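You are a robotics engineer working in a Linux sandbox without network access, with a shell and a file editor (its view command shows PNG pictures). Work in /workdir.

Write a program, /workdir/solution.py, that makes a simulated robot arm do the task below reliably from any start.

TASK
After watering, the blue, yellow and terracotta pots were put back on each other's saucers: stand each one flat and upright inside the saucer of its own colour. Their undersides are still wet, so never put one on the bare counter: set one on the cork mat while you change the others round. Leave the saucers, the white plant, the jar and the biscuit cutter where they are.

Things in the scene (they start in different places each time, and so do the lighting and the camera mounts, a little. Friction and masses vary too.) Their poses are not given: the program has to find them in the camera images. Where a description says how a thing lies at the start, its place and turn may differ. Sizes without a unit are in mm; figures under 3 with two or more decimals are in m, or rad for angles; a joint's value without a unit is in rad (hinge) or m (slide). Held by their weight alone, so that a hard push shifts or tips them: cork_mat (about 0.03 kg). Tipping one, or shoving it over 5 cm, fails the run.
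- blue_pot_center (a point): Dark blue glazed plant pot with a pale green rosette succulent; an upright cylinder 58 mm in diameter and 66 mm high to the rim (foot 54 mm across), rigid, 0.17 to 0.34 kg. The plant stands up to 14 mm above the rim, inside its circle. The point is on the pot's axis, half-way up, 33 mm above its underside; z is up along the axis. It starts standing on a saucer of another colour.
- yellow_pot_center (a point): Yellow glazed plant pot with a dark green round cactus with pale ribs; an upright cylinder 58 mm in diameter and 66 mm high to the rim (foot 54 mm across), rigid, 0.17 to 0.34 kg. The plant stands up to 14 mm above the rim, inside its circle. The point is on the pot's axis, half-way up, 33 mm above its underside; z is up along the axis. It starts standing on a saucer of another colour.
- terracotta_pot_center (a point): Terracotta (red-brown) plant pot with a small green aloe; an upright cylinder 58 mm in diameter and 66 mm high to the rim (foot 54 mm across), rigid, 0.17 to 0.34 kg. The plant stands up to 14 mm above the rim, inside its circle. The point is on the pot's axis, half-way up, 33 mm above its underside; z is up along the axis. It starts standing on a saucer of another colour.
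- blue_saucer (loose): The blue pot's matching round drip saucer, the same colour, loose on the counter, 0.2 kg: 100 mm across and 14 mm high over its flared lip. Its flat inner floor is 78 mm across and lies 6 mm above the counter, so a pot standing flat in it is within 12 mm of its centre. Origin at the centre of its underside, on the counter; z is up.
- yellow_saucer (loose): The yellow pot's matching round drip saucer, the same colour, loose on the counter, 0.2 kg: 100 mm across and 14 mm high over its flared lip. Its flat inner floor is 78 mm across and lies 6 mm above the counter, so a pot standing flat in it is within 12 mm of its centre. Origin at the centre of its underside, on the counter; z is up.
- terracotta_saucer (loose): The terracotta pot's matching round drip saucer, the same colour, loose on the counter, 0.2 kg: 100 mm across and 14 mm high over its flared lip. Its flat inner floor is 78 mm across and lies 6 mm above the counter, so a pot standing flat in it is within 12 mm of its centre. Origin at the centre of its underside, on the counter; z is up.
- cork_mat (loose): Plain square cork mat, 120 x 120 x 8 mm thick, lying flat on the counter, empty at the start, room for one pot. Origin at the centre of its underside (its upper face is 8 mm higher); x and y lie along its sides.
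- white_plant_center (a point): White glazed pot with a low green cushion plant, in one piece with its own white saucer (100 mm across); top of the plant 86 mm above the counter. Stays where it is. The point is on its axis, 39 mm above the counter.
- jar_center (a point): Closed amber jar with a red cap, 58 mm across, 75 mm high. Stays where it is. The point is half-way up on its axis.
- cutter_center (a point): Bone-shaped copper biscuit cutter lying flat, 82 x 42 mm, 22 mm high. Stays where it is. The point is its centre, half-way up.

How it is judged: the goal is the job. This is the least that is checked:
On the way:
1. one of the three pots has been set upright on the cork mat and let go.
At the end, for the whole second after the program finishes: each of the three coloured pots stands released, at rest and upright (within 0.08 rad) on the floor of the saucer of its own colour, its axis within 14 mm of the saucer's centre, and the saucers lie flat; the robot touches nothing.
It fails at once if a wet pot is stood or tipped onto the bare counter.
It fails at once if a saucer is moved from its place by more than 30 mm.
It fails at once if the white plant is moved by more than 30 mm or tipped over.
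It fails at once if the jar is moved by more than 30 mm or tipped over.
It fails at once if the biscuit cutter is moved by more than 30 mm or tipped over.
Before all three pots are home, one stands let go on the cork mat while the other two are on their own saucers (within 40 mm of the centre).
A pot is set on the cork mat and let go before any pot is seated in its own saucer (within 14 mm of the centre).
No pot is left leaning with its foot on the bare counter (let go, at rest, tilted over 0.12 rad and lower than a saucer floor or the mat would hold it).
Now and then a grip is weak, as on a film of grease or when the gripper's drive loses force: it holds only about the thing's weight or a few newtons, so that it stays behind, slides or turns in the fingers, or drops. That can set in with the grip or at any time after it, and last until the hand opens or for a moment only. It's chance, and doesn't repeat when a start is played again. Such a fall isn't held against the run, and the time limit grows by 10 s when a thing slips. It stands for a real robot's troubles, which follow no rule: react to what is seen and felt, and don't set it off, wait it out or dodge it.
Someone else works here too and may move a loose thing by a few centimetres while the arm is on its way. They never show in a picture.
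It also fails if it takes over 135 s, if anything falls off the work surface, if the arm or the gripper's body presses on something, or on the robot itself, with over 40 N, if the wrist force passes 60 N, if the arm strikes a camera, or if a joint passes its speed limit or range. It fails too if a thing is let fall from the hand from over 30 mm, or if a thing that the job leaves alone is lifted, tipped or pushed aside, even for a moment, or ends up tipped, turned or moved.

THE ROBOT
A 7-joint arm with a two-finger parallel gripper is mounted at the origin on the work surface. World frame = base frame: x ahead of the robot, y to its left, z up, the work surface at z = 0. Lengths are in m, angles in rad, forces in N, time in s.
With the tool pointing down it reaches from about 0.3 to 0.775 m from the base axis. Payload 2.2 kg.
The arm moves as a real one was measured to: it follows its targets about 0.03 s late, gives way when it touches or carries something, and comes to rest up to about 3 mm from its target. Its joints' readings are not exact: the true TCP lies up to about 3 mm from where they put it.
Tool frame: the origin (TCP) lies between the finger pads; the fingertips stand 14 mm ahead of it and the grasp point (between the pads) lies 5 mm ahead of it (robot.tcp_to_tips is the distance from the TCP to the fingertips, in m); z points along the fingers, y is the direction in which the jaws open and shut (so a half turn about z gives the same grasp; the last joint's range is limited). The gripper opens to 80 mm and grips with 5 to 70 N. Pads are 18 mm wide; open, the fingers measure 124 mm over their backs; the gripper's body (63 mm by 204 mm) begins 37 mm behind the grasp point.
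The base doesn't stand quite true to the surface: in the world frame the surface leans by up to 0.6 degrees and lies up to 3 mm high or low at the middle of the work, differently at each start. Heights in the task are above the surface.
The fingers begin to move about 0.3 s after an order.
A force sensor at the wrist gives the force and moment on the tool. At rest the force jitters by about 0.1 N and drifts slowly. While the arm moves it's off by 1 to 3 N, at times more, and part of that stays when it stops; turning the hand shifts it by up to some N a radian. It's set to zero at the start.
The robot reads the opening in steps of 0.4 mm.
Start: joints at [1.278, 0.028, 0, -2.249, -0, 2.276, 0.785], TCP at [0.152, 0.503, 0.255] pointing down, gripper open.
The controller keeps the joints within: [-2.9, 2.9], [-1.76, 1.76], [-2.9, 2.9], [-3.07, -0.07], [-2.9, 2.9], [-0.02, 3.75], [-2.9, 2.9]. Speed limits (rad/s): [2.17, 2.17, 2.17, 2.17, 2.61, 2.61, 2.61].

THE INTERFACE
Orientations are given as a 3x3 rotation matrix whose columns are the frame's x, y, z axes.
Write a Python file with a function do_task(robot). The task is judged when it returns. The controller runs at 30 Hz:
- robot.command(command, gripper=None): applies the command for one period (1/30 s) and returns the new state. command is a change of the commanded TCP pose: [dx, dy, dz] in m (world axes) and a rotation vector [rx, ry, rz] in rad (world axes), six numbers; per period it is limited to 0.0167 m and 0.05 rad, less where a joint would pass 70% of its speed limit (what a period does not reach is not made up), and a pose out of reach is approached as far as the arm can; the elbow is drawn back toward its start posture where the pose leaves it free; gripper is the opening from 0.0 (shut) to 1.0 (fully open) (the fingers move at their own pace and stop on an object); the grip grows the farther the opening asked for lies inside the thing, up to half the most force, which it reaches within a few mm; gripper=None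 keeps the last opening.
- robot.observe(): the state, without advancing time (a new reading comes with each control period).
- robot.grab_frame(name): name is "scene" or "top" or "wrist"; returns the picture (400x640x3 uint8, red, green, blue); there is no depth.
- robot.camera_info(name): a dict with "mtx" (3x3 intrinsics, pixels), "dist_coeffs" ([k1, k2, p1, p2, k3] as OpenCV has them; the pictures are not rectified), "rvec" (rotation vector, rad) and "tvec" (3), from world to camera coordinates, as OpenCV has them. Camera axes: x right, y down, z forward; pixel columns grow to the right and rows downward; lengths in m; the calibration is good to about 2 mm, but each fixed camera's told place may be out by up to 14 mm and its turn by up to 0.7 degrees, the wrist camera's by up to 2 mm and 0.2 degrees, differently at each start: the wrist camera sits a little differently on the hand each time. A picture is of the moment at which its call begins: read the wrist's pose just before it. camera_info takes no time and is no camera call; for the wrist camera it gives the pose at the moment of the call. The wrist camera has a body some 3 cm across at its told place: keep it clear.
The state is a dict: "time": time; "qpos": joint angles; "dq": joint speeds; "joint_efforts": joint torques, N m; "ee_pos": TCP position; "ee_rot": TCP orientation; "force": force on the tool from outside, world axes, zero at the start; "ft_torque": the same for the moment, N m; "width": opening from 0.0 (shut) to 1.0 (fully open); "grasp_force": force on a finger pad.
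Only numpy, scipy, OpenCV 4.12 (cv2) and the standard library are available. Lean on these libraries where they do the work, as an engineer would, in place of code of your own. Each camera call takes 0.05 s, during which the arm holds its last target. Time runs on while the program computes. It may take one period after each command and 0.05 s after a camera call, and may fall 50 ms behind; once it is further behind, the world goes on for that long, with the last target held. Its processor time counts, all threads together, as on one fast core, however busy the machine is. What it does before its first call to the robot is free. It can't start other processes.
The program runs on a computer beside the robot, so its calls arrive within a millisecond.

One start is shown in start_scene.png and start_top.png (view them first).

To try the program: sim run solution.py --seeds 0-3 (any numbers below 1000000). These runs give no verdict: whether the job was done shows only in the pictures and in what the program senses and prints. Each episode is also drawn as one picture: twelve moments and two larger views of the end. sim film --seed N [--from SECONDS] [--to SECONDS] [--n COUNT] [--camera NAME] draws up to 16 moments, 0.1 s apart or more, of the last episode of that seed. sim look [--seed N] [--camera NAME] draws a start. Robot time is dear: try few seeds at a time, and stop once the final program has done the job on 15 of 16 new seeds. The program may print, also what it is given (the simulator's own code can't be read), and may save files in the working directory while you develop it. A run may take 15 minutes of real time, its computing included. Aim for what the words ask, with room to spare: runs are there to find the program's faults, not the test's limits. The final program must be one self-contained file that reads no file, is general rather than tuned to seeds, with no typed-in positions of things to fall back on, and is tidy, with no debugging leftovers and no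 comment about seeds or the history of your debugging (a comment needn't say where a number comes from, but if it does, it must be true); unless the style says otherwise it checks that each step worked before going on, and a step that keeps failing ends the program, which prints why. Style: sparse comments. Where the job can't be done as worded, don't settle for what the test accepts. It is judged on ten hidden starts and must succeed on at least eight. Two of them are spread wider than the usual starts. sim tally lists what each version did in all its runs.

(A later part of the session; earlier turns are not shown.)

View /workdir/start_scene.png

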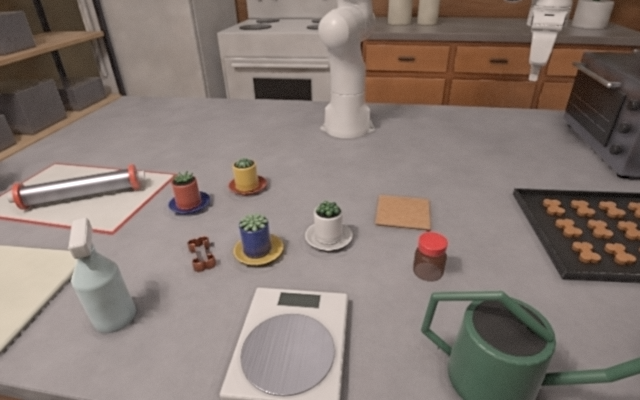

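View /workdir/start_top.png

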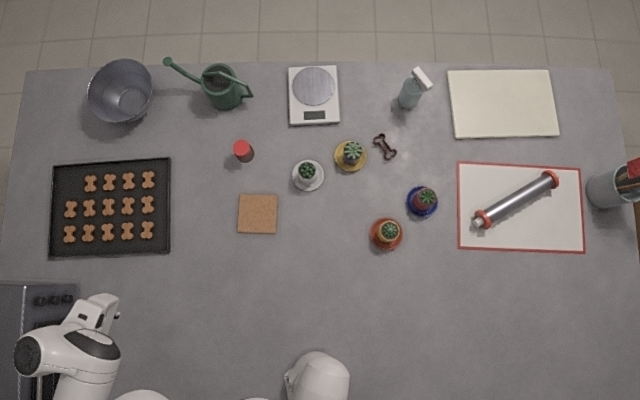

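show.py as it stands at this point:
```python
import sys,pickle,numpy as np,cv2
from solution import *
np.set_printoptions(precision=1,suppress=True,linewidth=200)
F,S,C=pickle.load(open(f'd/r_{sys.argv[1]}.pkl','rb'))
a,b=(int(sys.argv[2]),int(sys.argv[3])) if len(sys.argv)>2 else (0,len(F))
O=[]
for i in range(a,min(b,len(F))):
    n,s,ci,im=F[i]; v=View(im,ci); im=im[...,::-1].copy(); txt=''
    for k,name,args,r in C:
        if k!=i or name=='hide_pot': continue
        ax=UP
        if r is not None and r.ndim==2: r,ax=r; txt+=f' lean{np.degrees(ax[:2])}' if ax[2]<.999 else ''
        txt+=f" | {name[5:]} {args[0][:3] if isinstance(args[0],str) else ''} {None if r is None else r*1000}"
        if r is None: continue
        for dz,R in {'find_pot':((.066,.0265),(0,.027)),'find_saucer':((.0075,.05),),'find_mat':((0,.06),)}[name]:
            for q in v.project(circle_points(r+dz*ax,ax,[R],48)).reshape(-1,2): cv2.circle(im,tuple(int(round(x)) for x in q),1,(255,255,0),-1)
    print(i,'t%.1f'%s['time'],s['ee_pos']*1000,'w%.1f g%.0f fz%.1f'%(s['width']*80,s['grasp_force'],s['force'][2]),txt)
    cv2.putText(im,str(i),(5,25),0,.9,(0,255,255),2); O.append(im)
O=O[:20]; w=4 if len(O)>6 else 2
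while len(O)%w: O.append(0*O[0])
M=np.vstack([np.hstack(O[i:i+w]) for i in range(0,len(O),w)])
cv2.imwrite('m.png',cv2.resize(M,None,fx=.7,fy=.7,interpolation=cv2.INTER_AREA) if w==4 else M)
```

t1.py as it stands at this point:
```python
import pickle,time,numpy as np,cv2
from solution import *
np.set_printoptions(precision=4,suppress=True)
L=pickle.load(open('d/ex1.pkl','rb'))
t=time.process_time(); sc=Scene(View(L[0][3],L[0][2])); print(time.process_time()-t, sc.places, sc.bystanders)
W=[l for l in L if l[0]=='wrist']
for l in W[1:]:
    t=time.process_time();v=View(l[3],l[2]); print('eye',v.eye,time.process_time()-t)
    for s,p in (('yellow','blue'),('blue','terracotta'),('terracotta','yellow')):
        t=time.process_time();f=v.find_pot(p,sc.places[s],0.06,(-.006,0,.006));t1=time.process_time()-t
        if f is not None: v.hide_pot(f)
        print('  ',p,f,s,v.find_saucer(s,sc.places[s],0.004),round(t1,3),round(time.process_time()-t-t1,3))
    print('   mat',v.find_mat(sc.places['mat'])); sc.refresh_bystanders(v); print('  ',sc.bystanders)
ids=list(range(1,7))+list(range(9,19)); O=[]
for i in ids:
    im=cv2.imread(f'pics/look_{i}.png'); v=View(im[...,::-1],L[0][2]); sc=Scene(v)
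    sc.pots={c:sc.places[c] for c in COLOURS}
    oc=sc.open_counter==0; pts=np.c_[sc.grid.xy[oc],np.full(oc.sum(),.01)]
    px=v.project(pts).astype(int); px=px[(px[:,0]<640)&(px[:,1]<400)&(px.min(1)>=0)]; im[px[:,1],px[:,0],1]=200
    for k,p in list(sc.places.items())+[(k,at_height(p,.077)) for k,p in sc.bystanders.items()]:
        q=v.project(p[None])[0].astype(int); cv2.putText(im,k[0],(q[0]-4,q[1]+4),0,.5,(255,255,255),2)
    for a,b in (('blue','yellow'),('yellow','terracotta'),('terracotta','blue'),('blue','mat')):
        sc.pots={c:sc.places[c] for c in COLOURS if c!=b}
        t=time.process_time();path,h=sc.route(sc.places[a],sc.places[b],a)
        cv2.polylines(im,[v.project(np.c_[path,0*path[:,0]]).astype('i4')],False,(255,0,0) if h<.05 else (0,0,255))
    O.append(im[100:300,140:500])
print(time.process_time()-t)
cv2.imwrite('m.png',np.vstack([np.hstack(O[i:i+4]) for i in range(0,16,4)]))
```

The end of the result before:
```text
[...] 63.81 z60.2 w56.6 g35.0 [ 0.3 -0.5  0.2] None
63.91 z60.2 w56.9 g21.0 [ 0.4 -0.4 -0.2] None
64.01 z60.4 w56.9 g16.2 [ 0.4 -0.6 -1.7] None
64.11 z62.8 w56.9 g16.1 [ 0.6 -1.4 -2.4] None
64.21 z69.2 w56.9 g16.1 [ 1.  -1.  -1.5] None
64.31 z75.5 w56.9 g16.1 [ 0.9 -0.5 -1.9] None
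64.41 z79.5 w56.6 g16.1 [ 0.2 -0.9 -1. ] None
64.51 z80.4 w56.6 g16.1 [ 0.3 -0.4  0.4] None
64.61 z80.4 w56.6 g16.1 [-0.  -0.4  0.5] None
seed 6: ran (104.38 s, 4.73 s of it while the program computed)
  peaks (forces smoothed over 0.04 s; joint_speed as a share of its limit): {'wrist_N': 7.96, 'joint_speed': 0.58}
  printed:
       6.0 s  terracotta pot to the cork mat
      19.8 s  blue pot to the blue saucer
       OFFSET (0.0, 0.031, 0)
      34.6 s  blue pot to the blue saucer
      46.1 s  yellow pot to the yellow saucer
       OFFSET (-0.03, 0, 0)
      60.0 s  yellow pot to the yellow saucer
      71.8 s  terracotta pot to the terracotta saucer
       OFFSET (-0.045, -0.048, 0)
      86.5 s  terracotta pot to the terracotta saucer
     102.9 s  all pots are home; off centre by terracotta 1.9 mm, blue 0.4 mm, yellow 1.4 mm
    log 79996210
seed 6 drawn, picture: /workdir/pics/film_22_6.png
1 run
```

```bash
cd /workdir; python3 show.py 79996210 16 100 | cut -c1-170 | grep -B1 -A3 lean | head -60; python3 show.py 79996210 50 62 >/dev/null
```

View /workdir/m.png

```bash
cd /workdir; cat solution.py; awk 'length>120' solution.py; python3 -m pyflakes solution.py
```

```text
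19 t31.7 [451.3 110.9  74.2] w56.9 g35 fz7.8  | pot blu [451.8 110.2  18.4] | saucer blu [449.4  74.9   5.4]
20 t34.6 [451.6 111.  175.1] w80.2 g0 fz0.2  lean[  0.4 -11.2] | pot blu [451. 109.  14.] | saucer blu [451.   79.6   5.1]
21 t35.6 [451.4 109.1 174.8] w80.2 g0 fz0.0  lean[  0.3 -10.9] | pot blu [451.1 108.7  14. ] | saucer blu [450.9  79.7   5.1]
22 t36.8 [451.3  86.6 129.5] w80.2 g0 fz0.1  lean[  1.1 -11.1] | pot blu [449.9 109.3  15.2]
23 t38.1 [451.1  98.2  71. ] w80.2 g0 fz0.3  lean[ -5.6 -14.7] | pot blu [462.4 113.7  20.1]
24 t39.7 [450.4  98.6  90.3] w56.9 g35 fz-3.1  lean[ -1.7 -11.8] | pot blu [453.2 109.6  34.9]
25 t41.5 [450.9  79.6  90.2] w56.9 g35 fz-3.2  | pot blu [451.3  78.7  34.6] | saucer blu [450.1  81.2   6.2]
26 t42.3 [449.8  81.6  75. ] w56.9 g35 fz-2.8  | pot blu [450.1  80.7  19.4] | saucer blu [450.   81.2   6.3]
27 t43.1 [449.1  81.8  67.6] w56.9 g35 fz1.5  | pot blu [449.6  80.9  11.5] | saucer blu [450.   81.1   6.2]
--
36 t56.6 [ 478.9 -205.8   73. ] w57.3 g35 fz3.3  | pot yel [ 478.4 -207.1   18. ] | saucer yel [ 508.5 -206.9    7.8]
37 t60.0 [ 479.4 -206.   174.2] w80.2 g0 fz0.2  lean[10.3  0.3] | pot yel [ 481.4 -208.1   12.5] | saucer yel [ 509.  -207.9    6.5]
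38 t60.9 [ 480.7 -207.9  175.8] w80.2 g0 fz-0.1  lean[11.  1.] | pot yel [ 480.5 -208.9   12.5] | saucer yel [ 509.  -207.9    6.5]
39 t62.0 [ 504.3 -207.3  127.8] w80.2 g0 fz-0.5  lean[12.6  0.3] | pot yel [ 478.7 -208.6   14.5]
40 t63.4 [ 490.8 -207.8   70. ] w80.2 g0 fz-0.8  lean[12.7  0.3] | pot yel [ 479.3 -208.3   15.6]
41 t64.9 [ 490.2 -208.1   89. ] w56.9 g35 fz-4.2  lean[12.2  0.7] | pot yel [ 478.7 -210.3   34.5]
42 t67.2 [ 508.9 -207.5   92.3] w56.9 g35 fz-3.1  | pot yel [ 508.2 -208.9   36.6] | saucer yel [ 507.1 -208.4    7.3]
43 t68.0 [ 508.5 -207.3   75.6] w56.9 g35 fz-2.4  | pot yel [ 507.9 -208.8   20. ] | saucer yel [ 507.1 -208.3    7.5]
44 t68.9 [ 507.  -206.6   65.8] w56.9 g35 fz3.0  | pot yel [ 506.3 -208.    10.2] | saucer yel [ 507.1 -208.3    7.6]
--
53 t83.6 [ 578.6 -334.4   73.5] w56.6 g35 fz1.5  | pot ter [ 578.1 -335.5   17.5] | saucer ter [ 624.  -287.3    6.9]
54 t86.5 [ 578.9 -334.5  175.3] w80.2 g0 fz0.0  lean[-11. -13.] | pot ter [ 575.4 -338.4    7.4] | saucer ter [ 623.7 -288.1    5.4]
55 t87.5 [ 575.8 -338.7  174.8] w80.2 g0 fz0.2  lean[-11.1 -12.7] | pot ter [ 575.6 -338.6    7.7] | saucer ter [ 623.7 -287.9    5.3]
56 t89.0 [ 552.6 -364.2  120.3] w80.2 g0 fz0.2  lean[-11.2 -12.8] | pot ter [ 576.1 -337.4    8.9]
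57 t90.3 [ 565.  -350.5   63.3] w80.2 g0 fz0.5  lean[ -9.9 -13.1] | pot ter [ 574.9 -337.1   10.5]
58 t91.9 [ 564.2 -350.1   81.8] w56.9 g35 fz-3.2  lean[ -8.7 -12.9] | pot ter [ 571.9 -338.7   28.2]
59 t94.4 [ 623.2 -288.5   91.4] w56.9 g35 fz-3.1  | pot ter [ 623.1 -289.7   35.6] | saucer ter [ 624.6 -289.1    6.7]
60 t95.1 [ 625.3 -288.    75.4] w56.9 g35 fz-2.5  | pot ter [ 625.3 -289.2   19.7] | saucer ter [ 624.5 -289.     6.8]
61 t96.0 [ 623.5 -287.5   65.4] w56.9 g35 fz2.7  | pot ter [ 623.5 -288.7    9.6] | saucer ter [ 624.6 -288.9    6.8]
```

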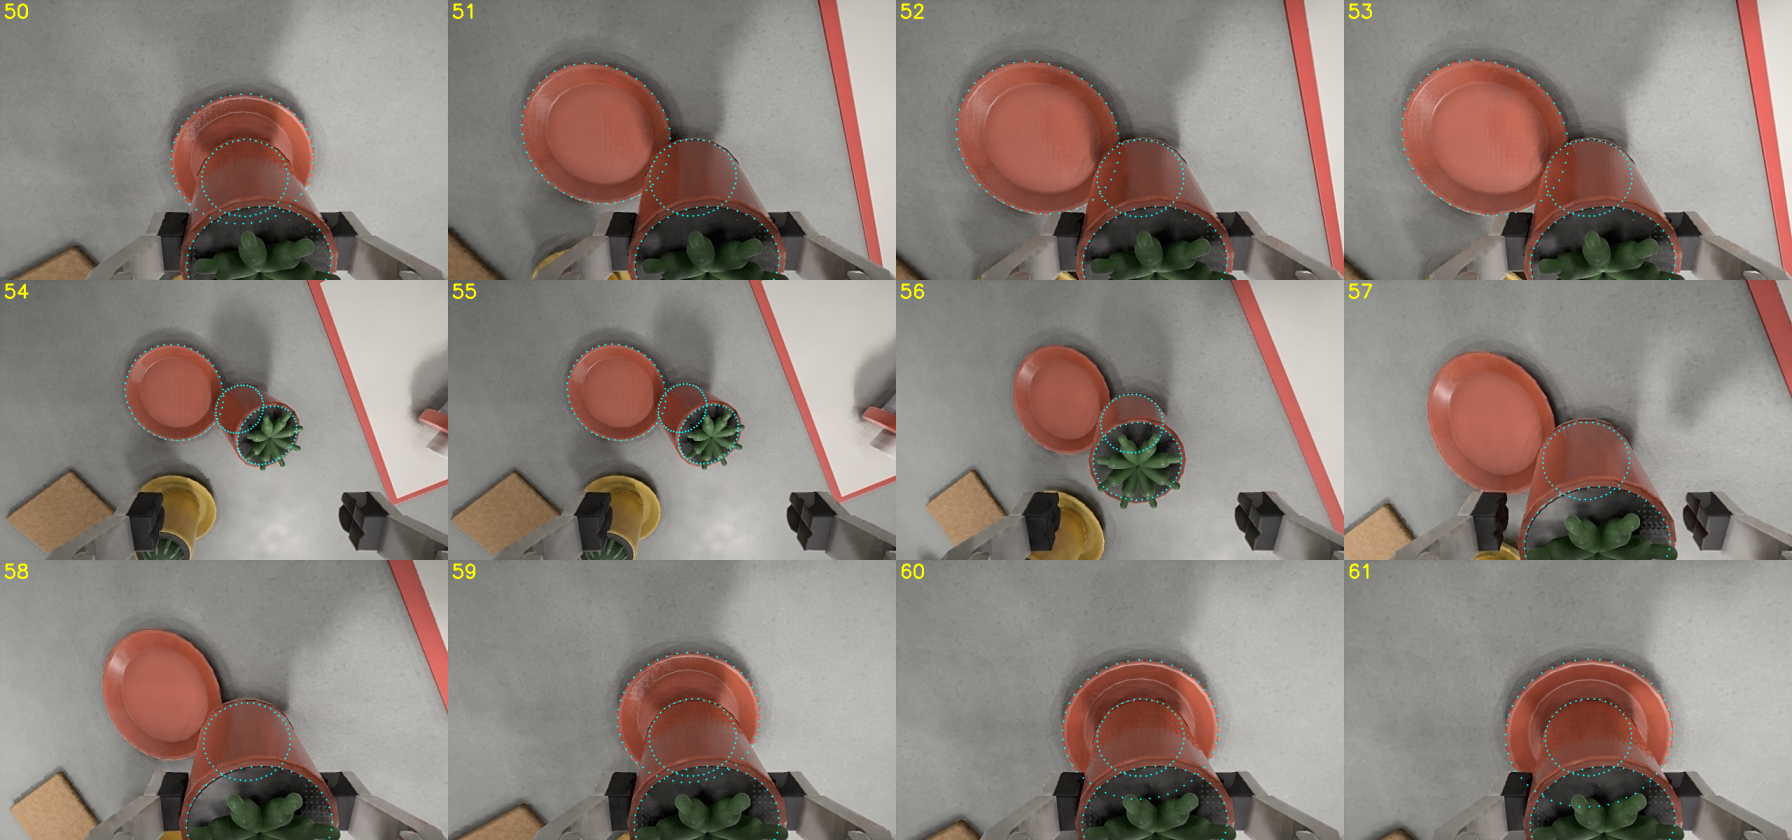

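```text
"""Stand each plant pot in the saucer of its own colour, using the cork mat as the spare place."""
from typing import NamedTuple

import cv2
import numpy as np
from scipy.ndimage import distance_transform_edt, gaussian_filter1d
from scipy.optimize import least_squares
from scipy.sparse import coo_matrix
from scipy.sparse.csgraph import dijkstra
from scipy.spatial.transform import Rotation

cv2.setNumThreads(1)

COLOURS = ("blue", "yellow", "terracotta")
MAT = "mat"
# Lowest hue, highest hue (degrees) and least saturation, after white balance.
HUES = {
    "blue": (212, 270, 0.11),
    "yellow": (34, 58, 0.22),
    "terracotta": (4, 21, 0.24),
    "cork": (19, 37, 0.18),
    "cap": (-10, 6, 0.24),
    "green": (78, 140, 0.075),
}

POT_RADIUS, POT_HEIGHT, SOIL_RADIUS, PLANT_HEIGHT = 0.029, 0.066, 0.0265, 0.014
LIP_RADIUS, LIP_HEIGHT, FLOOR_HEIGHT = 0.050, 0.0135, 0.006
MAT_HALF, MAT_HEIGHT = 0.060, 0.008
JAR_HEIGHT, PLANT_LEVEL = 0.075, 0.077

RATE = 30
REACH = (0.33, 0.775)
MAX_OPENING, GRIP_OPENING = 0.080, 0.048
GRIP_HEIGHT = 0.057  # TCP above the pot's underside; keeps the hand's body off the plant
LOOK_HEIGHT = 0.175
NEAR_HEIGHT = 0.118  # TCP above the pot's underside for the last look before gripping
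LOW_CARRY, HIGH_CARRY = 0.034, 0.105  # pot's underside above the counter
PASS_DISTANCE = 0.090  # between the axes of a pot carried low and a standing thing
SEATED = 0.008
LEANING = 0.105  # a smaller measured lean is taken for noise
TRIES = 6
UP = np.array([0.0, 0.0, 1.0])


class StepFailed(Exception):
    pass


class Pot(NamedTuple):
    foot: np.ndarray  # centre of the underside
    axis: np.ndarray = UP

    def at(self, height):
        return self.foot + height * self.axis

    @property
    def lean(self):
        return np.arccos(self.axis[2])


def distance(a, b):
    return float(np.hypot(a[0] - b[0], a[1] - b[1]))


def place_name(place):
    return "the cork mat" if place == MAT else f"the {place} saucer"


def at_height(point, z):
    return np.array([point[0], point[1], z])


def tilt_to(axis):
    """The rotation vector that takes the vertical to this axis."""
    return np.cross(UP, axis) / np.sinc(np.arccos(min(axis[2], 1)) / np.pi)


def circle_points(centre, axis, radii, count):
    """Points on circles about the axis, shaped (count, len(radii), 3)."""
    angles = np.linspace(0, 2 * np.pi, count, endpoint=False)
    rays = Rotation.from_rotvec(tilt_to(axis)).apply(np.column_stack([np.cos(angles), np.sin(angles), 0 * angles]))
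    return centre + rays[:, None, :] * np.asarray(radii)[None, :, None]


class Grid:
    """A square map of a level plane; rows run along x and columns along y."""

    def __init__(self, centre, half, step):
        self.step = step
        self.size = 2 * int(round(half / step)) + 1
        self.corner = np.asarray(centre[:2]) - step * (self.size // 2)
        self.xy = self.corner + step * np.moveaxis(np.indices((self.size, self.size)), 0, -1)

    def range_from(self, point):
        return np.hypot(self.xy[..., 0] - point[0], self.xy[..., 1] - point[1])

    def cell(self, point):
        index = np.rint((np.asarray(point[:2]) - self.corner) / self.step).astype(int)
        return tuple(np.clip(index, 0, self.size - 1))

    def band_mean(self, layer, inner, outer, square_turn=None):
        """Mean of the layer over a round (or square) band about every cell."""
        reach = int(outer / self.step * (1 if square_turn is None else 1.42)) + 1
        u, v = self.step * np.mgrid[-reach:reach + 1, -reach:reach + 1]
        if square_turn is None:
            radius = np.hypot(u, v)
        else:
            c, s = np.cos(square_turn), np.sin(square_turn)
            radius = np.maximum(abs(c * u + s * v), abs(c * v - s * u))
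        kernel = np.float32((radius >= inner) & (radius <= outer))
        return cv2.filter2D(layer, -1, kernel / kernel.sum(), borderType=cv2.BORDER_CONSTANT)

    def peak(self, score, allowed):
        index = np.unravel_index(np.argmax(np.where(allowed, score, -np.inf)), score.shape)
        return float(score[index]), self.xy[index]


class View:
    """One calibrated picture, split into colour layers."""

    def __init__(self, picture, info):
        self.mtx, self.dist, self.rvec, self.tvec = (
            np.asarray(info[key], float) for key in ("mtx", "dist_coeffs", "rvec", "tvec"))
        self.rot = cv2.Rodrigues(self.rvec)[0]
        self.eye = -self.rot.T @ self.tvec
        self.rgb = np.float32(picture) / 255
        coarse = self.rgb[::6, ::6].reshape(-1, 3)
        tint = np.ptp(coarse, axis=1) / (coarse.max(axis=1) + 0.01)
        grey = np.median(coarse[tint <= np.median(tint)], axis=0)  # the counter, which fills most of a picture
        self.rgb *= np.float32(0.5 / grey)
        self.hue, saturation, value = cv2.split(cv2.cvtColor(self.rgb, cv2.COLOR_RGB2HSV))
        self.chroma = saturation * value
        self.saturation = self.chroma / (value + 0.12)  # damped, so that dark soil counts as grey
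        self.clear = np.ones_like(self.hue)

    def in_hue(self, name):
        low, high, _ = HUES[name]
        return ((self.hue >= low) & (self.hue <= high)) | (self.hue >= low + 360)

    def mask(self, name):
        return self.clear * (self.in_hue(name) & (self.saturation > HUES[name][2]))

    def project(self, points):
        pixels = cv2.projectPoints(points.reshape(-1, 3), self.rvec, self.tvec, self.mtx, self.dist)[0]
        return np.float32(pixels).reshape(*points.shape[:-1], 2)

    def hide_pot(self, pot):
        """Leave the pixels covered by this pot out of later searches."""
        ends = [circle_points(pot.at(h), pot.axis, [POT_RADIUS + 0.003], 24) for h in (0, POT_HEIGHT + 0.006)]
        outline = cv2.convexHull(np.int32(self.project(np.concatenate(ends))).reshape(-1, 2))
        cv2.fillConvexPoly(self.clear, outline, 0)

    def on_plane(self, grid, z, *layers):
        """The layers as they would look from straight above if they lay at height z."""
        origin = self.rot @ at_height(grid.corner, z) + self.tvec
        to_camera = np.column_stack([grid.step * self.rot[:, 1], grid.step * self.rot[:, 0], origin])
        maps = cv2.initUndistortRectifyMap(self.mtx, self.dist, np.linalg.inv(to_camera), np.eye(3),
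                                           (grid.size, grid.size), cv2.CV_32FC1)
        return [cv2.remap(layer, *maps, cv2.INTER_LINEAR) for layer in layers]

    def disc_score(self, grid, z, name, inner, outer):
        layer, = self.on_plane(grid, z, self.mask(name))
        return grid.band_mean(layer, inner, outer) - grid.band_mean(layer, outer + 0.003, outer + 0.012)

    def fit_circle(self, name, centre, radius, sign, z_spread, tilt_spread=1e-4):
        """Centre and axis of the circle where the colour begins (sign 1) or ends (sign -1) going outward."""
        strength = self.chroma * self.in_hue(name)
        prior = fit = np.r_[centre, 0, 0]
        spread = np.array([z_spread, tilt_spread, tilt_spread])

        def axis(p):
            return np.r_[p[3:], 1] / np.linalg.norm(np.r_[p[3:], 1])

        def misfit(p, rays):
            edge = self.eye + rays * ((p[:3] - self.eye) @ axis(p) / (rays @ axis(p)))[:, None]
            return np.linalg.norm(edge - p[:3], axis=1) - radius

        def residuals(p, rays, scale):
            errors = misfit(p, rays) / scale
            cauchy = np.sign(errors) * np.sqrt(np.log1p(errors ** 2))
            return np.r_[cauchy * scale / 0.0004, (p - prior)[2:] / spread]

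        for window, scale in ((0.006, 0.001), (0.0035, 0.0006), (0.002, 0.0004)):
            points = circle_points(fit[:3], axis(fit), radius + np.arange(-window, window, 0.00025), 120)
            pixels = self.project(points)
            profile, seen = (cv2.remap(layer, pixels, None, cv2.INTER_LINEAR) for layer in (strength, self.clear))
            slope = sign * gaussian_filter1d(profile, 2, axis=1, order=1, mode="nearest")
            steepest = slope.max(axis=1) * (seen.min(axis=1) > 0.99)
            sharp = steepest > max(0.002, 0.25 * np.percentile(steepest, 90))
            if sharp.sum() < 15:
                return None
            rays = points[np.arange(len(points)), slope.argmax(axis=1)][sharp] - self.eye
            fit = least_squares(residuals, fit, args=(rays, scale), x_scale=[1, 1, 1, 30, 30], ftol=1e-4).x
        return (fit[:3], axis(fit)) if np.sum(abs(misfit(fit, rays)) < 0.0007) >= 18 else None

    def find_pot(self, colour, guess, search, lifts=(0,)):
        """The pot, found from its rim; lifts are heights to try about the guessed foot."""
        grid = Grid(guess, search + 0.032, 0.001)
        glaze, green = self.mask(colour), self.mask("green")
        filling = np.maximum(green, self.saturation < 0.2) - 2 * glaze
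        near = grid.range_from(guess) <= search
        best_score, best = 0.3, None
        for z in guess[2] + POT_HEIGHT + np.asarray(lifts):
            rim, inside, leaves, seen = self.on_plane(grid, z, glaze, filling, green, self.clear)
            seen = grid.band_mean(seen, 0.012, POT_RADIUS).clip(0.35)
            rim = grid.band_mean(rim, SOIL_RADIUS, POT_RADIUS) / seen
            inside = grid.band_mean(inside, 0.012, SOIL_RADIUS - 0.001) / seen
            leaves = grid.band_mean(leaves, 0, SOIL_RADIUS) / seen
            score, xy = grid.peak(np.sqrt(rim.clip(0, 1)) * inside.clip(0, 1) ** 2 * (6 * leaves).clip(0, 1), near)
            if score > best_score:
                best_score, best = score, at_height(xy, z)
        if best is None:
            return None
        for tilt_spread in (0.08, 1e-4):
            rim = self.fit_circle(colour, best, SOIL_RADIUS, 1, 0.004, tilt_spread)
            pot = rim and Pot(rim[0] - POT_HEIGHT * rim[1], rim[1])
            if pot and pot.lean > LEANING:
                break
        return pot

    def find_saucer(self, colour, guess, z_spread):
        """Centre of the saucer's floor, found from its lip."""
        rise = LIP_HEIGHT - FLOOR_HEIGHT
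        grid = Grid(guess, 0.13, 0.0015)
        layer, = self.on_plane(grid, guess[2] + rise, self.mask(colour))
        score, xy = grid.peak(grid.band_mean(layer, 0.042, LIP_RADIUS) - grid.band_mean(layer, 0.051, 0.059),
                              grid.range_from(guess) < 0.07)
        if score < 0.15:
            return None
        lip = self.fit_circle(colour, at_height(xy, guess[2] + rise), LIP_RADIUS, -1, z_spread)
        return None if lip is None else lip[0] - [0, 0, rise]

    def find_mat(self, guess):
        """Centre of the mat's upper face."""
        grid = Grid(guess, 0.16, 0.0025)
        cork, = self.on_plane(grid, guess[2], self.mask("cork"))
        near = grid.range_from(guess) < 0.07
        peaks = [grid.peak(grid.band_mean(cork, MAT_HALF - 0.012, MAT_HALF, turn)
                           - grid.band_mean(cork, MAT_HALF, MAT_HALF + 0.012, turn), near)
                 for turn in np.radians(np.arange(0, 90, 5))]
        score, xy = max(peaks, key=lambda peak: peak[0])
        return at_height(xy, guess[2]) if score > 0.18 else None

    def bystander_score(self, grid, name):
        if name == "jar":
            return self.disc_score(grid, JAR_HEIGHT, "cap", 0, 0.028)
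        return self.disc_score(grid, PLANT_LEVEL, "green", 0, 0.026)


class Scene:
    """Where things are. A place (saucer or mat) is given by the point a pot's foot should rest on."""

    def __init__(self, top):
        grid = Grid((0.5, 0), 0.6, 0.0025)
        free = (grid.range_from((0, 0)) < REACH[1] + 0.03) & (grid.xy[..., 0] > 0.2)
        self.places, self.pots, self.bystanders = {}, {}, {}

        def claim(name, score, least, radius):
            nonlocal free
            best, xy = grid.peak(score, free)
            if best < least:
                raise StepFailed(f"cannot find the {name} in the top picture")
            free = free & (grid.range_from(xy) > radius)
            return xy

        plants = top.bystander_score(grid, "white plant")
        has_plant = np.clip(cv2.dilate(plants, np.ones((11, 11))) / 0.2, 0, 1)
        for colour in COLOURS:
            score = has_plant * top.disc_score(grid, LIP_HEIGHT, colour, 0.036, LIP_RADIUS)
            self.places[colour] = at_height(claim(f"{colour} saucer", score, 0.15, 0.07), FLOOR_HEIGHT)
        cork, = top.on_plane(grid, MAT_HEIGHT, top.mask("cork"))
        solid = grid.band_mean(cork, 0, 0.05) ** 4
        score = solid * (grid.band_mean(cork, 0, 0.07) - grid.band_mean(cork, 0.088, 0.1))
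        self.places[MAT] = at_height(claim("cork mat", score, 0.4, 0.07), MAT_HEIGHT)
        self.bystanders["white plant"] = claim("white plant", plants, 0.12, 0.06)
        self.bystanders["jar"] = claim("jar", top.bystander_score(grid, "jar"), 0.35, 0.05)

        # The bare counter is smooth, so sharp edges mark whatever lies on it.
        rgb, = top.on_plane(grid, 0.01, top.rgb)
        rgb = cv2.GaussianBlur(rgb, None, 1)
        slope = cv2.magnitude(*(cv2.Sobel(rgb, -1, *order) for order in ((1, 0), (0, 1)))).max(axis=2)
        self.open_counter = grid.step * distance_transform_edt(slope < 0.2)
        self.grid = grid

    def correct_top_camera(self, shift):
        self.places[MAT][:2] += shift
        self.grid.corner += shift
        for name in self.bystanders:
            self.bystanders[name] = self.bystanders[name] + shift

    def refresh_bystanders(self, view):
        for name, least in (("jar", 0.75), ("white plant", 0.4)):
            grid = Grid(self.bystanders[name], 0.09, 0.002)
            near = grid.range_from(self.bystanders[name]) < 0.045
            score, xy = grid.peak(view.bystander_score(grid, name), near)
            seen, = view.on_plane(grid, JAR_HEIGHT, view.clear)
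            if score > least and seen[grid.range_from(xy) < 0.035].min() > 0.99:
                self.bystanders[name] = xy

    def standing_things(self, but):
        pots = [pot.at(POT_HEIGHT / 2)[:2] for colour, pot in self.pots.items() if colour != but]
        return np.array(pots + list(self.bystanders.values()))

    def saucer_under(self, colour):
        return min(COLOURS, key=lambda saucer: distance(self.places[saucer], self.pots[colour].foot))

    def counter_level(self, point):
        floors = [self.places[colour] for colour in COLOURS]
        weights = [1 / (distance(floor, point) + 0.02) ** 2 for floor in floors]
        return np.average([floor[2] for floor in floors], weights=weights) - FLOOR_HEIGHT

    def stands_on(self, colour, place):
        pot = self.pots[colour]
        return pot.lean < LEANING and distance(pot.foot, self.places[place]) < (0.028 if place == MAT else SEATED)

    def hand_turn(self, point, colour):
        """The turn of the hand that keeps fingers and body farthest from the neighbours."""
        outward = np.arctan2(point[1], point[0])
        turns = outward + np.radians(np.arange(-90, 91, 5))
        dx, dy = (self.standing_things(colour) - point[:2]).T[:, :, None]
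        along = abs(dx * np.cos(turns) + dy * np.sin(turns))
< truncated lines 322-335 >
... self.grid.size - 1)
        open_counter = self.open_counter[cells[..., 0], cells[..., 1]]
        radius = grid.range_from((0, 0))
        farthest = max(np.hypot(*start[:2]), np.hypot(*goal[:2]), REACH[1] - 0.06)
        cost = (1 + 150 * (0.125 - nearest).clip(0) + 4000 * (PASS_DISTANCE + 0.008 - nearest).clip(0)
                + 80 * (0.05 - open_counter).clip(0)
                + 4000 * ((REACH[0] - radius).clip(0) + (radius - farthest).clip(0))).ravel()

        index = np.arange(cost.size).reshape(radius.shape)
        tails, heads, weights = [], [], []
        for step in ((0, 1), (1, 0), (1, 1), (1, -1), (1, 2), (2, 1), (1, -2), (2, -1)):
            tails.append(index[2:-2, 2:-2].ravel())
            heads.append(tails[-1] + step[0] * grid.size + step[1])
            weights.append(np.hypot(*step) * (cost[tails[-1]] + cost[heads[-1]]))
        graph = coo_matrix((np.concatenate(weights), (np.concatenate(tails), np.concatenate(heads))),
                           shape=(cost.size, cost.size))
        _, onward = dijkstra(graph, directed=False, indices=index[grid.cell(goal)], return_predecessors=True)
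        nodes = [index[grid.cell(start)]]
        while onward[nodes[-1]] >= 0:
            nodes.append(onward[nodes[-1]])
        path = np.vstack([[start[:2]] * 6, grid.xy.reshape(-1, 2)[nodes[1:-1]], [goal[:2]] * 6])
        path = gaussian_filter1d(path, 1.3, axis=0, mode="nearest")

        gaps = np.linalg.norm(path[:, None] - things, axis=2)
        needed = np.minimum(PASS_DISTANCE, np.minimum(gaps[0], gaps[-1]) - 0.003)
        return path, LOW_CARRY if (gaps >= needed).all() else HIGH_CARRY


class Arm:
    def __init__(self, robot):
        self.robot = robot
        self.state = robot.observe()

    @property
    def position(self):
        return np.array(self.state["ee_pos"])

    @property
    def opening(self):
        return self.state["width"] * MAX_OPENING

    @property
    def upward_force(self):
        return self.state["force"][2]

    def wait(self, seconds):
        for _ in range(round(seconds * RATE)):
            self.state = self.robot.command(np.zeros(6))

    def view(self, camera="wrist"):
        info = self.robot.camera_info(camera)
        return View(self.robot.grab_frame(camera), info)

    def set_jaws(self, opening):
        self.state = self.robot.command(np.zeros(6), gripper=opening / MAX_OPENING)
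        self.wait(0.45)
        for _ in range(15):
            before = self.opening
            self.wait(0.1)
            if abs(self.opening - before) < 0.0006:
                break

    def follow(self, points, turn=None, speed=0.35, stop=None, axis=UP):
        """Move through the points, ending with the tool pointing down the axis; False if stop() ended it."""
        self.state = self.robot.observe()
        path = np.vstack([self.position, points])
        along = np.r_[0, np.cumsum(np.linalg.norm(np.diff(path, axis=0), axis=1))]
        rot = np.asarray(self.state["ee_rot"])
        tilt = tilt_to(-rot[:, 2])
        forward = Rotation.from_rotvec(-tilt).apply(rot[:, 0])
        heading = np.arctan2(forward[1], forward[0])
        swing, spin = tilt_to(axis) - tilt, 0 if turn is None else turn - heading

        seconds = max(along[-1] / speed, abs(spin) / 1.0, np.linalg.norm(swing) / 0.4)
        ramp = np.hanning(7 + int(40 * speed))
        progress = np.r_[0, np.cumsum(np.convolve(np.ones(int(RATE * seconds) + 2), ramp))]
        progress /= progress[-1]
        places = np.column_stack([np.interp(progress * along[-1], along, values) for values in path.T])
        poses = (Rotation.from_rotvec(tilt + np.outer(progress, swing))
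                 * Rotation.from_rotvec(np.outer(progress * spin, UP)))
        for command in np.hstack([np.diff(places, axis=0), (poses[1:] * poses[:-1].inv()).as_rotvec()]):
            self.state = self.robot.command(command)
            if stop is not None and stop():
                return False
        self.wait(0.13)
        return True

    def go(self, point, turn=None, speed=0.35, stop=None, axis=UP):
        return self.follow([point], turn, speed, stop, axis)

    def rise(self, z, speed=0.15):
        self.state = self.robot.observe()
        if self.position[2] < z - 0.005:
            self.go(at_height(self.position, z), speed=speed)

    def lower_onto(self, point, speed, force, axis=UP):
        """Go down toward the point; True if stopped by something pushing back or by losing the pot."""
        free = self.upward_force
        return not self.go(point, speed=speed, axis=axis,
                           stop=lambda: self.upward_force - free > force or self.lost_pot())

    def lost_pot(self):
        """The jaws have closed past the pot's width on nothing."""
        return self.opening < 2 * POT_RADIUS - 0.005 and self.state["grasp_force"] < 2


class Job:
    def __init__(self, robot):
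        self.arm = Arm(robot)
        self.scene = Scene(self.arm.view("top"))

    def say(self, text):
        print(f"{self.arm.state['time']:6.1f} s  {text}")

    def hover(self, point, colour, height=LOOK_HEIGHT):
        self.arm.rise(height - 0.03)
        self.arm.go(at_height(point, height), self.scene.hand_turn(point, colour))
        view = self.arm.view()
        self.scene.refresh_bystanders(view)
        return view

    def survey(self):
        """Measure each saucer and the pot on it with the wrist camera."""
        scene, shifts = self.scene, []
        for saucer in sorted(COLOURS, key=lambda name: -scene.places[name][1]):
            rough = floor = scene.places[saucer]
            for _ in range(TRIES):
                self.arm.go(at_height(floor, LOOK_HEIGHT + 0.02), np.arctan2(floor[1], floor[0]))
                view = self.arm.view()
                pots = {colour: view.find_pot(colour, floor, 0.06, (-0.006, 0, 0.006))
                        for colour in COLOURS if colour != saucer and colour not in scene.pots}
                pots = {colour: pot for colour, pot in pots.items() if pot is not None}
                for pot in pots.values():
                    view.hide_pot(pot)
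                found = view.find_saucer(saucer, floor, 0.004)
                if found is not None:
                    floor = found
                    if len(pots) == 1:
                        break
            else:
                raise StepFailed(f"cannot make out the {saucer} saucer and its pot")
            scene.places[saucer] = floor
            scene.pots.update(pots)
            shifts.append((floor - rough)[:2])
        scene.correct_top_camera(np.median(shifts, axis=0))
        scene.places[MAT][2] += scene.counter_level(scene.places[MAT])

    def measure_place(self, view, name):
        guess = self.scene.places[name]
        found = view.find_mat(guess) if name == MAT else view.find_saucer(name, guess, 0.0003)
        if found is not None:
            self.scene.places[name] = at_height(found, guess[2])
        return found is not None

    def locate(self, colour):
        """Hover over the pot and measure it and the place under it, looking wider if it is not there."""
        scene = self.scene
        guess = scene.pots[colour].foot
        guess = at_height(guess, scene.counter_level(guess) + FLOOR_HEIGHT)
        for height, search in ((LOOK_HEIGHT, 0.07), (0.23, 0.13), (0.32, 0.25)):
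            view = self.hover(guess, colour, height)
            pot = view.find_pot(colour, guess, search, (-0.008, 0, 0.008))
            if pot and all(distance(pot.foot, thing) > 0.045 for thing in scene.standing_things(colour)):
                scene.pots[colour] = pot
                view.hide_pot(pot)
                for name, place in list(scene.places.items()):
                    if distance(place, pot.foot) < 0.08:
                        self.measure_place(view, name)
                return
        raise StepFailed(f"cannot see the {colour} pot's rim anywhere near; it may lie on its side")

    def line_up(self, colour):
        """Bring the open hand just above the pot, on its axis, and confirm that from there."""
        arm, scene = self.arm, self.scene
        self.locate(colour)
        for _ in range(TRIES):
            aim = scene.pots[colour]
            arm.go(aim.at(NEAR_HEIGHT), scene.hand_turn(aim.foot, colour), speed=0.15, axis=aim.axis)
            pot = arm.view().find_pot(colour, aim.at(POT_HEIGHT) - POT_HEIGHT * UP, 0.06, (-0.005, 0, 0.005))
            if pot is None:
                break
            scene.pots[colour] = pot
            if distance(pot.at(POT_HEIGHT), aim.at(POT_HEIGHT)) < 0.004:
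                return True
        self.say("cannot line up over the pot")
        return False

    def pot_in_hand(self, view, colour):
        """The pot between the fingers, as seen or else as aimed for."""
        axis = -np.asarray(self.arm.state["ee_rot"])[:, 2]
        nominal = Pot(self.arm.position - GRIP_HEIGHT * axis, axis)
        return view.find_pot(colour, nominal.at(POT_HEIGHT) - POT_HEIGHT * UP, 0.015,
                             np.arange(-0.024, 0.01, 0.004)) or nominal

    def grip(self, colour):
        """Grip the pot and lift it a little; False if that did not work and the hand is empty."""
        arm, pot = self.arm, self.scene.pots[colour]

        def offset():
            return self.pot_in_hand(arm.view(), colour).at(GRIP_HEIGHT) - arm.position

        if arm.lower_onto(pot.at(GRIP_HEIGHT), 0.07, 7, pot.axis):
            self.say("touched something on the way down to the pot")
            return False
        before = offset()
        if np.linalg.norm(before) > 0.008:
            self.say("the pot is not between the fingers")
            return False
        arm.set_jaws(GRIP_OPENING)
        if abs(arm.opening - 2 * POT_RADIUS) > 0.005 or arm.state["grasp_force"] < 10:
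            self.say(f"poor grip: {arm.opening * 1000:.0f} mm, {arm.state['grasp_force']:.0f} N")
            arm.set_jaws(MAX_OPENING)
            return False

        arm.go(arm.position + 0.02 * UP, speed=0.06, axis=pot.axis)
        if offset()[2] < before[2] - 0.006 or arm.lost_pot():
            self.say("the pot slides in the fingers: gripping it anew")
            if not arm.lost_pot():
                arm.lower_onto(pot.at(GRIP_HEIGHT), 0.025, 4, pot.axis)
            arm.set_jaws(MAX_OPENING)
            return False
        return True

    def carry(self, colour, target):
        arm, scene = self.arm, self.scene
        goal = scene.places[target]
        path, clearance = scene.route(arm.position, goal, colour)
        z = max(scene.counter_level(goal), scene.counter_level(arm.position)) + clearance + GRIP_HEIGHT
        return (arm.go(at_height(arm.position, z), speed=0.08, stop=arm.lost_pot)
                and arm.follow(np.column_stack([path, np.full(len(path), z)]), scene.hand_turn(goal, colour),
                               speed=0.15, stop=arm.lost_pot))

    def aim_error(self, colour, target):
        """From the held pot's underside to the middle of the place, or None if the place is not seen."""
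        view = self.arm.view()
        pot = self.pot_in_hand(view, colour)
        view.hide_pot(pot)
        return self.scene.places[target] - pot.foot if self.measure_place(view, target) else None

    def set_down(self, colour, target):
        """Centre the held pot over the place and lower it until it stands; False if it fell first."""
        arm, scene = self.arm, self.scene
        tolerance = 0.012 if target == MAT else 0.005
        clear_z, standing = arm.position[2], False
        for _ in range(3 * TRIES):
            error = self.aim_error(colour, target)
            if arm.lost_pot():
                return False
            if standing and (error is None or np.hypot(*error[:2]) < 1.5 * tolerance):
                return True
            standing = False
            if error is None:
                arm.rise(min(arm.position[2] + 0.025, LOOK_HEIGHT))
            elif np.hypot(*error[:2]) > tolerance:
                arm.rise(clear_z, speed=0.08)
                turn = scene.hand_turn(scene.places[target], colour)
                arm.go(arm.position + at_height(error, 0), turn, speed=0.1, stop=arm.lost_pot)
            elif error[2] < -0.022:
                arm.lower_onto(arm.position + error + [0, 0, 0.014], 0.07, 6)
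            else:
                # A weak grip cannot push back: the pot stands and the fingers slide down it.
                standing = (arm.lower_onto(arm.position + error - [0, 0, 0.007], 0.018, 4)
                            or arm.position[2] - GRIP_HEIGHT < scene.places[target][2] - 0.003)
        raise StepFailed(f"cannot set the {colour} pot down on {place_name(target)}")

    def transfer(self, colour, target):
        arm, scene = self.arm, self.scene
        self.say(f"{colour} pot to {place_name(target)}")
        if not (self.line_up(colour) and self.grip(colour)):
            return
        if not (self.carry(colour, target) and self.set_down(colour, target)):
            self.say(f"the {colour} pot slipped from the fingers")
        scene.pots[colour] = Pot(arm.position - GRIP_HEIGHT * UP)
        arm.set_jaws(MAX_OPENING)
        self.locate(colour)

    def move(self, colour, target):
        for _ in range(TRIES):
            self.transfer(colour, target)
            if self.scene.stands_on(colour, target):
                return
        raise StepFailed(f"the {colour} pot is not on {place_name(target)} after {TRIES} tries")

    def plan(self):
        """Park one pot on the mat, then fill each saucer as it comes free; the shortest such order."""
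        places = self.scene.places
        start = {colour: self.scene.saucer_under(colour) for colour in COLOURS}
        if set(start.values()) != set(COLOURS):
            raise StepFailed(f"expected one pot on each saucer, saw {start}")

        def detour(colour):
            source, home = places[start[colour]], places[colour]
            return distance(source, places[MAT]) + distance(places[MAT], home) - distance(source, home)

        parked = min(COLOURS, key=detour)
        moves, vacant = [(parked, MAT)], start[parked]
        while vacant != parked:
            moves.append((vacant, vacant))
            vacant = start[vacant]
        return moves + [(parked, parked)]

    def run(self):
        self.survey()
        moves = self.plan()
        for colour, target in moves:
            self.move(colour, target)
        for colour in COLOURS:
            if colour != moves[-1][0]:
                self.locate(colour)
                if not self.scene.stands_on(colour, colour):
                    self.move(colour, colour)
        offsets = (f"{colour} {1000 * distance(pot.foot, self.scene.places[colour]):.1f} mm"
                   for colour, pot in self.scene.pots.items())
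        self.say("all pots are home; off centre by " + ", ".join(offsets))


def do_task(robot):
    try:
        Job(robot).run()
    except StepFailed as failure:
        print("Stopped:", failure)
```

```bash
cd /workdir; python3 - <<'E'
s=open('solution.py').read()
def rep(a,b):
    global s
    assert s.count(a)==1,a
    s=s.replace(a,b)
def between(a,b,new):
    global s
    i=s.index(a); j=s.index(b,i); s=s[:i]+new+s[j:]
rep("POT_RADIUS, POT_HEIGHT, SOIL_RADIUS, PLANT_HEIGHT = 0.029, 0.066, 0.0265, 0.014","POT_RADIUS, POT_HEIGHT, SOIL_RADIUS = 0.029, 0.066, 0.0265")
rep("0.034, 0.105","0.037, 0.105")
rep("SEATED = 0.008\n","SEATED, PARKED = 0.008, 0.028  # how far off centre a pot may stand on its saucer, on the mat\n")
rep("(0.028 if place == MAT else SEATED)","(PARKED if place == MAT else SEATED)")
rep('class Pot(NamedTuple):','''class Circle(NamedTuple):
    centre: np.ndarray
    axis: np.ndarray
    support: int  # edge points that lie on it


class Pot(NamedTuple):''')
rep('''        return self.foot + height * self.axis

    @property
    def lean(self):
        return np.arccos(self.axis[2])
''','''        return self.foot + height * self.axis
''')
rep('''def tilt_to(axis):
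    """The rotation vector that takes the vertical to this axis."""
    return np.cross(UP, axis) / np.sinc(np.arccos(min(axis[2], 1)) / np.pi)
''','''def lean(axis):
    return np.arccos(min(axis[2], 1))


def tilt_to(axis):
    """The rotation vector that takes the vertical to this axis."""
    return np.cross(UP, axis) / np.sinc(lean(axis) / np.pi)
''')
rep("pot.lean < LEANING and","lean(pot.axis) < LEANING and")
rep('"""Centre and axis of the circle where','"""The circle where')
rep("        return (fit[:3], axis(fit)) if np.sum(abs(misfit(fit, rays)) < 0.0007) >= 18 else None","""        support = np.sum(abs(misfit(fit, rays)) < 0.0007)
        return Circle(fit[:3], axis(fit), support) if support >= 18 else None""")
between("        for tilt_spread in (0.08","    def find_saucer",'''        rim = self.fit_circle(colour, best, SOIL_RADIUS, 1, 0.004)
        tilted = self.fit_circle(colour, best, SOIL_RADIUS, 1, 0.004, tilt_spread=0.08)
        if tilted and (rim is None or (lean(tilted.axis) > LEANING and tilted.support > 1.1 * rim.support)):
            rim = tilted
        return None if rim is None else Pot(rim.centre - POT_HEIGHT * rim.axis, rim.axis)

''')
rep("lip[0] - [0, 0, rise]","lip.centre - rise * UP")
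rep('''search, lifts=(0,)):
        """The pot, found from its rim; lifts are heights to try about the guessed foot."""
        grid = Grid(guess, search + 0.032, 0.001)
''','''search, lifts):
        """The pot whose rim lies within the search distance of the guessed pot's, trying it at several lifts."""
        expected = guess.at(POT_HEIGHT)
        grid = Grid(expected, search + 0.032, 0.001)
''')
rep('''        near = grid.range_from(guess) <= search''','''        near = grid.range_from(expected) <= search''')
rep("for z in guess[2] + POT_HEIGHT + np.asarray(lifts):","for z in expected[2] + np.asarray(lifts):")
rep("view.find_pot(colour, floor, 0.06,","view.find_pot(colour, Pot(floor), 0.06,")
rep("view.find_pot(colour, guess, search,","view.find_pot(colour, Pot(guess), search,")
rep("find_pot(colour, aim.at(POT_HEIGHT) - POT_HEIGHT * UP, 0.06","find_pot(colour, aim, 0.06")
rep('''nominal.at(POT_HEIGHT) - POT_HEIGHT * UP, 0.015,
                             np.arange''','''nominal, 0.015, np.arange''')
between("        radius = grid.range_from((0, 0))\n        farthest","        index = np.arange",'''        # Stay within reach and within the stretch of counter that the things stand on.
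        radius, y = grid.range_from((0, 0)), grid.xy[..., 1]
        farthest = max(np.hypot(*start[:2]), np.hypot(*goal[:2]), REACH[1] - 0.06)
        span = [point[1] for point in (start, *things, *self.places.values())]
        astray = abs(radius - radius.clip(REACH[0], farthest)) + abs(y - y.clip(min(span) - 0.04, max(span) + 0.04))
        cost = (1 + 150 * (0.125 - nearest).clip(0) + 80 * (0.05 - open_counter).clip(0)
                + 4000 * (astray + (PASS_DISTANCE + 0.008 - nearest).clip(0))).ravel()

''')
between("    def transfer(","    def plan(",'''    def transfer(self, colour, target):
        """One try at moving the pot; True if it is then seen standing on the target."""
        arm, scene = self.arm, self.scene
        self.say(f"{colour} pot to {place_name(target)}")
        if not (self.line_up(colour) and self.grip(colour)):
            return False
        if not (self.carry(colour, target) and self.set_down(colour, target)):
            self.say(f"the {colour} pot slipped from the fingers")
        scene.pots[colour] = Pot(arm.position - GRIP_HEIGHT * UP)
        arm.set_jaws(MAX_OPENING)
        self.locate(colour)
        return scene.stands_on(colour, target)

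    def move(self, colour, target):
        if not any(self.transfer(colour, target) for _ in range(TRIES)):
            raise StepFailed(f"the {colour} pot is not on {place_name(target)} after {TRIES} tries")

''')
open('solution.py','w').write(s)
E
awk 'length>120' solution.py
cat > t6.py <<'E'
import glob,pickle,numpy as np
from multiprocessing import Pool
from solution import *
np.set_printoptions(precision=1,suppress=True,linewidth=200)
def one(f):
    F,St,C=pickle.load(open(f,'rb')); out=[]
    for k,n,a,r in C:
        if n!='find_pot' or r is None or '2bfad814' in f: continue
        v=View(F[k][3],F[k][2]); got=[]; fc=v.fit_circle
        v.fit_circle=lambda *x,**y:(got.append(fc(*x,**y)),got[-1])[1]
        p=v.find_pot(a[0],Pot(a[1]),a[2],a[3] if len(a)>3 else (0,))
        if p is None or None in got: out.append((f[4:12],k,a[0],'None',[g is None for g in got]))
        elif lean(got[1].axis)>.07: out.append((f[4:12],k,a[0],round(np.degrees(lean(got[1].axis)),1),int(got[0].support),int(got[1].support),'TILT' if lean(p.axis)>.05 else 'level'))
    return out
for r in sum(Pool(4).map(one,sorted(glob.glob('d/r_*.pkl'))),[]): print(r)
E
python3 t6.py
python3 - <<'E'
import pickle,cv2,numpy as np,glob
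from solution import *
L=pickle.load(open('d/ex1.pkl','rb')); n=h=0; ln=[]
for i in list(range(1,7))+list(range(9,19)):
    sc=Scene(View(cv2.imread(f'pics/look_{i}.png')[...,::-1],L[0][2]))
    for a in sc.places:
        for b in sc.places:
            if a==b: continue
            sc.pots={c:Pot(sc.places[c]) for c in sc.places if c not in (a,b)}
            p,z=sc.route(sc.places[a],sc.places[b],None); n+=1; h+=z>.05; ln.append(np.linalg.norm(np.diff(p,axis=0),axis=1).sum())
print(n,h,np.percentile(ln,[50,90,100]))
E
```

```text
        return lean(pot.axis) < LEANING and distance(pot.foot, self.places[place]) < (PARKED if place == MAT else SEATED)
('6ffb69b4', 29, 'yellow', np.float64(14.0), 51, 120, 'TILT')
('6ffb69b4', 30, 'yellow', np.float64(13.9), 41, 120, 'TILT')
('6ffb69b4', 31, 'yellow', np.float64(14.7), 47, 120, 'TILT')
('6ffb69b4', 32, 'yellow', np.float64(13.9), 55, 120, 'TILT')
('6ffb69b4', 33, 'yellow', np.float64(14.6), 52, 120, 'TILT')
('6ffb69b4', 34, 'yellow', np.float64(13.9), 46, 65, 'TILT')
('6ffb69b4', 35, 'yellow', np.float64(13.8), 41, 120, 'TILT')
('6ffb69b4', 36, 'yellow', np.float64(14.5), 46, 120, 'TILT')
('6ffb69b4', 37, 'yellow', np.float64(13.4), 34, 62, 'TILT')
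('6ffb69b4', 38, 'yellow', np.float64(13.7), 42, 120, 'TILT')
('6ffb69b4', 39, 'yellow', np.float64(14.4), 57, 120, 'TILT')
('6ffb69b4', 40, 'yellow', np.float64(14.3), 43, 120, 'TILT')
('6ffb69b4', 41, 'yellow', np.float64(13.2), 34, 60, 'TILT')
('6ffb69b4', 42, 'yellow', np.float64(10.9), 35, 62, 'TILT')
('6ffb69b4', 43, 'yellow', np.float64(10.8), 39, 62, 'TILT')
('6ffb69b4', 44, 'yellow', np.float64(11.0), 39, 62, 'TILT')
('6ffb69b4', 45, 'yellow', np.float64(11.1), 40, 62, 'TILT')
('6ffb69b4', 46, 'yellow', np.float64(10.9), 41, 62, 'TILT')
('79996210', 20, 'blue', np.float64(11.3), 49, 69, 'TILT')
('79996210', 21, 'blue', np.float64(10.9), 42, 68, 'TILT')
('79996210', 22, 'blue', np.float64(11.2), 48, 73, 'TILT')
('79996210', 23, 'blue', np.float64(15.9), 37, 53, 'TILT')
('79996210', 24, 'blue', np.float64(12.1), 41, 50, 'TILT')
('79996210', 37, 'yellow', np.float64(10.3), 95, 120, 'TILT')
('79996210', 38, 'yellow', np.float64(11.1), 84, 120, 'TILT')
('79996210', 39, 'yellow', np.float64(12.8), 49, 120, 'TILT')
('79996210', 40, 'yellow', np.float64(12.8), 46, 68, 'TILT')
('79996210', 41, 'yellow', np.float64(12.3), 43, 69, 'TILT')
('79996210', 54, 'terracotta', np.float64(17.3), 57, 96, 'TILT')
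('79996210', 55, 'terracotta', np.float64(17.1), 52, 97, 'TILT')
('79996210', 56, 'terracotta', np.float64(17.3), 42, 101, 'TILT')
('79996210', 57, 'terracotta', np.float64(16.6), 40, 62, 'TILT')
('79996210', 58, 'terracotta', np.float64(15.8), 40, 62, 'TILT')
('9ad8eb06', 6, 'blue', np.float64(5.4), 45, 46, 'level')
('9ad8eb06', 10, 'blue', np.float64(4.6), 47, 45, 'level')
('9ad8eb06', 28, 'terracotta', np.float64(13.4), 69, 95, 'TILT')
('9ad8eb06', 29, 'terracotta', np.float64(13.2), 69, 99, 'TILT')
('9ad8eb06', 30, 'terracotta', np.float64(15.3), 38, 101, 'TILT')
('9ad8eb06', 31, 'terracotta', np.float64(16.1), 54, 66, 'TILT')
('9ad8eb06', 32, 'terracotta', np.float64(15.7), 59, 67, 'TILT')
('9ad8eb06', 33, 'terracotta', np.float64(13.2), 66, 99, 'TILT')
('9ad8eb06', 34, 'terracotta', np.float64(15.6), 56, 100, 'TILT')
('9ad8eb06', 35, 'terracotta', np.float64(16.5), 53, 66, 'TILT')
('9ad8eb06', 36, 'terracotta', np.float64(16.3), 32, 79, 'TILT')
('9ad8eb06', 37, 'terracotta', np.float64(13.3), 66, 100, 'TILT')
('9ad8eb06', 38, 'terracotta', np.float64(14.2), 51, 100, 'TILT')
('9ad8eb06', 39, 'terracotta', np.float64(14.6), 49, 67, 'TILT')
('9ad8eb06', 40, 'terracotta', np.float64(14.6), 47, 68, 'TILT')
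('9ad8eb06', 41, 'terracotta', np.float64(12.8), 68, 92, 'TILT')
('9ad8eb06', 42, 'terracotta', np.float64(15.4), 47, 100, 'TILT')
('9ad8eb06', 43, 'terracotta', np.float64(15.5), 55, 69, 'TILT')
('9ad8eb06', 44, 'terracotta', np.float64(15.3), 57, 69, 'TILT')
('9d514ce6', 6, 'blue', np.float64(4.8), 45, 44, 'level')
('de9f22a0', 6, 'blue', np.float64(5.3), 45, 45, 'level')
('de9f22a0', 10, 'blue', np.float64(4.4), 46, 44, 'level')
('f6313dc3', 34, 'terracotta', np.float64(4.7), 65, 95, 'level')
('f6313dc3', 35, 'terracotta', np.float64(4.8), 66, 96, 'level')
192 2 [0.29662662 0.7335893  0.90792944]
```

```bash
cd /workdir; python3 - <<'E'
s=open('solution.py').read()
s=s.replace('''        pot = self.pots[colour]
        return lean(pot.axis) < LEANING and distance(pot.foot, self.places[place]) < (PARKED if place == MAT else SEATED)
''','''        pot, allowed = self.pots[colour], PARKED if place == MAT else SEATED
        return lean(pot.axis) < LEANING and distance(pot.foot, self.places[place]) < allowed
''')
open('solution.py','w').write(s)
E
(cat solution.py; echo "LOW_CARRY=HIGH_CARRY") > high.py; sim run high.py --seeds 12
```

```text
seed 12: ran (79.67 s, 3.0 s of it while the program computed)
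  peaks (forces smoothed over 0.04 s; joint_speed as a share of its limit): {'wrist_N': 5.12, 'joint_speed': 0.61}
  printed:
       6.2 s  terracotta pot to the cork mat
      25.2 s  blue pot to the blue saucer
      41.4 s  yellow pot to the yellow saucer
      58.9 s  terracotta pot to the terracotta saucer
      78.3 s  all pots are home; off centre by terracotta 1.8 mm, blue 1.1 mm, yellow 1.5 mm
seed 12 drawn, picture: /workdir/pics/film_23_12.png
1 run
```

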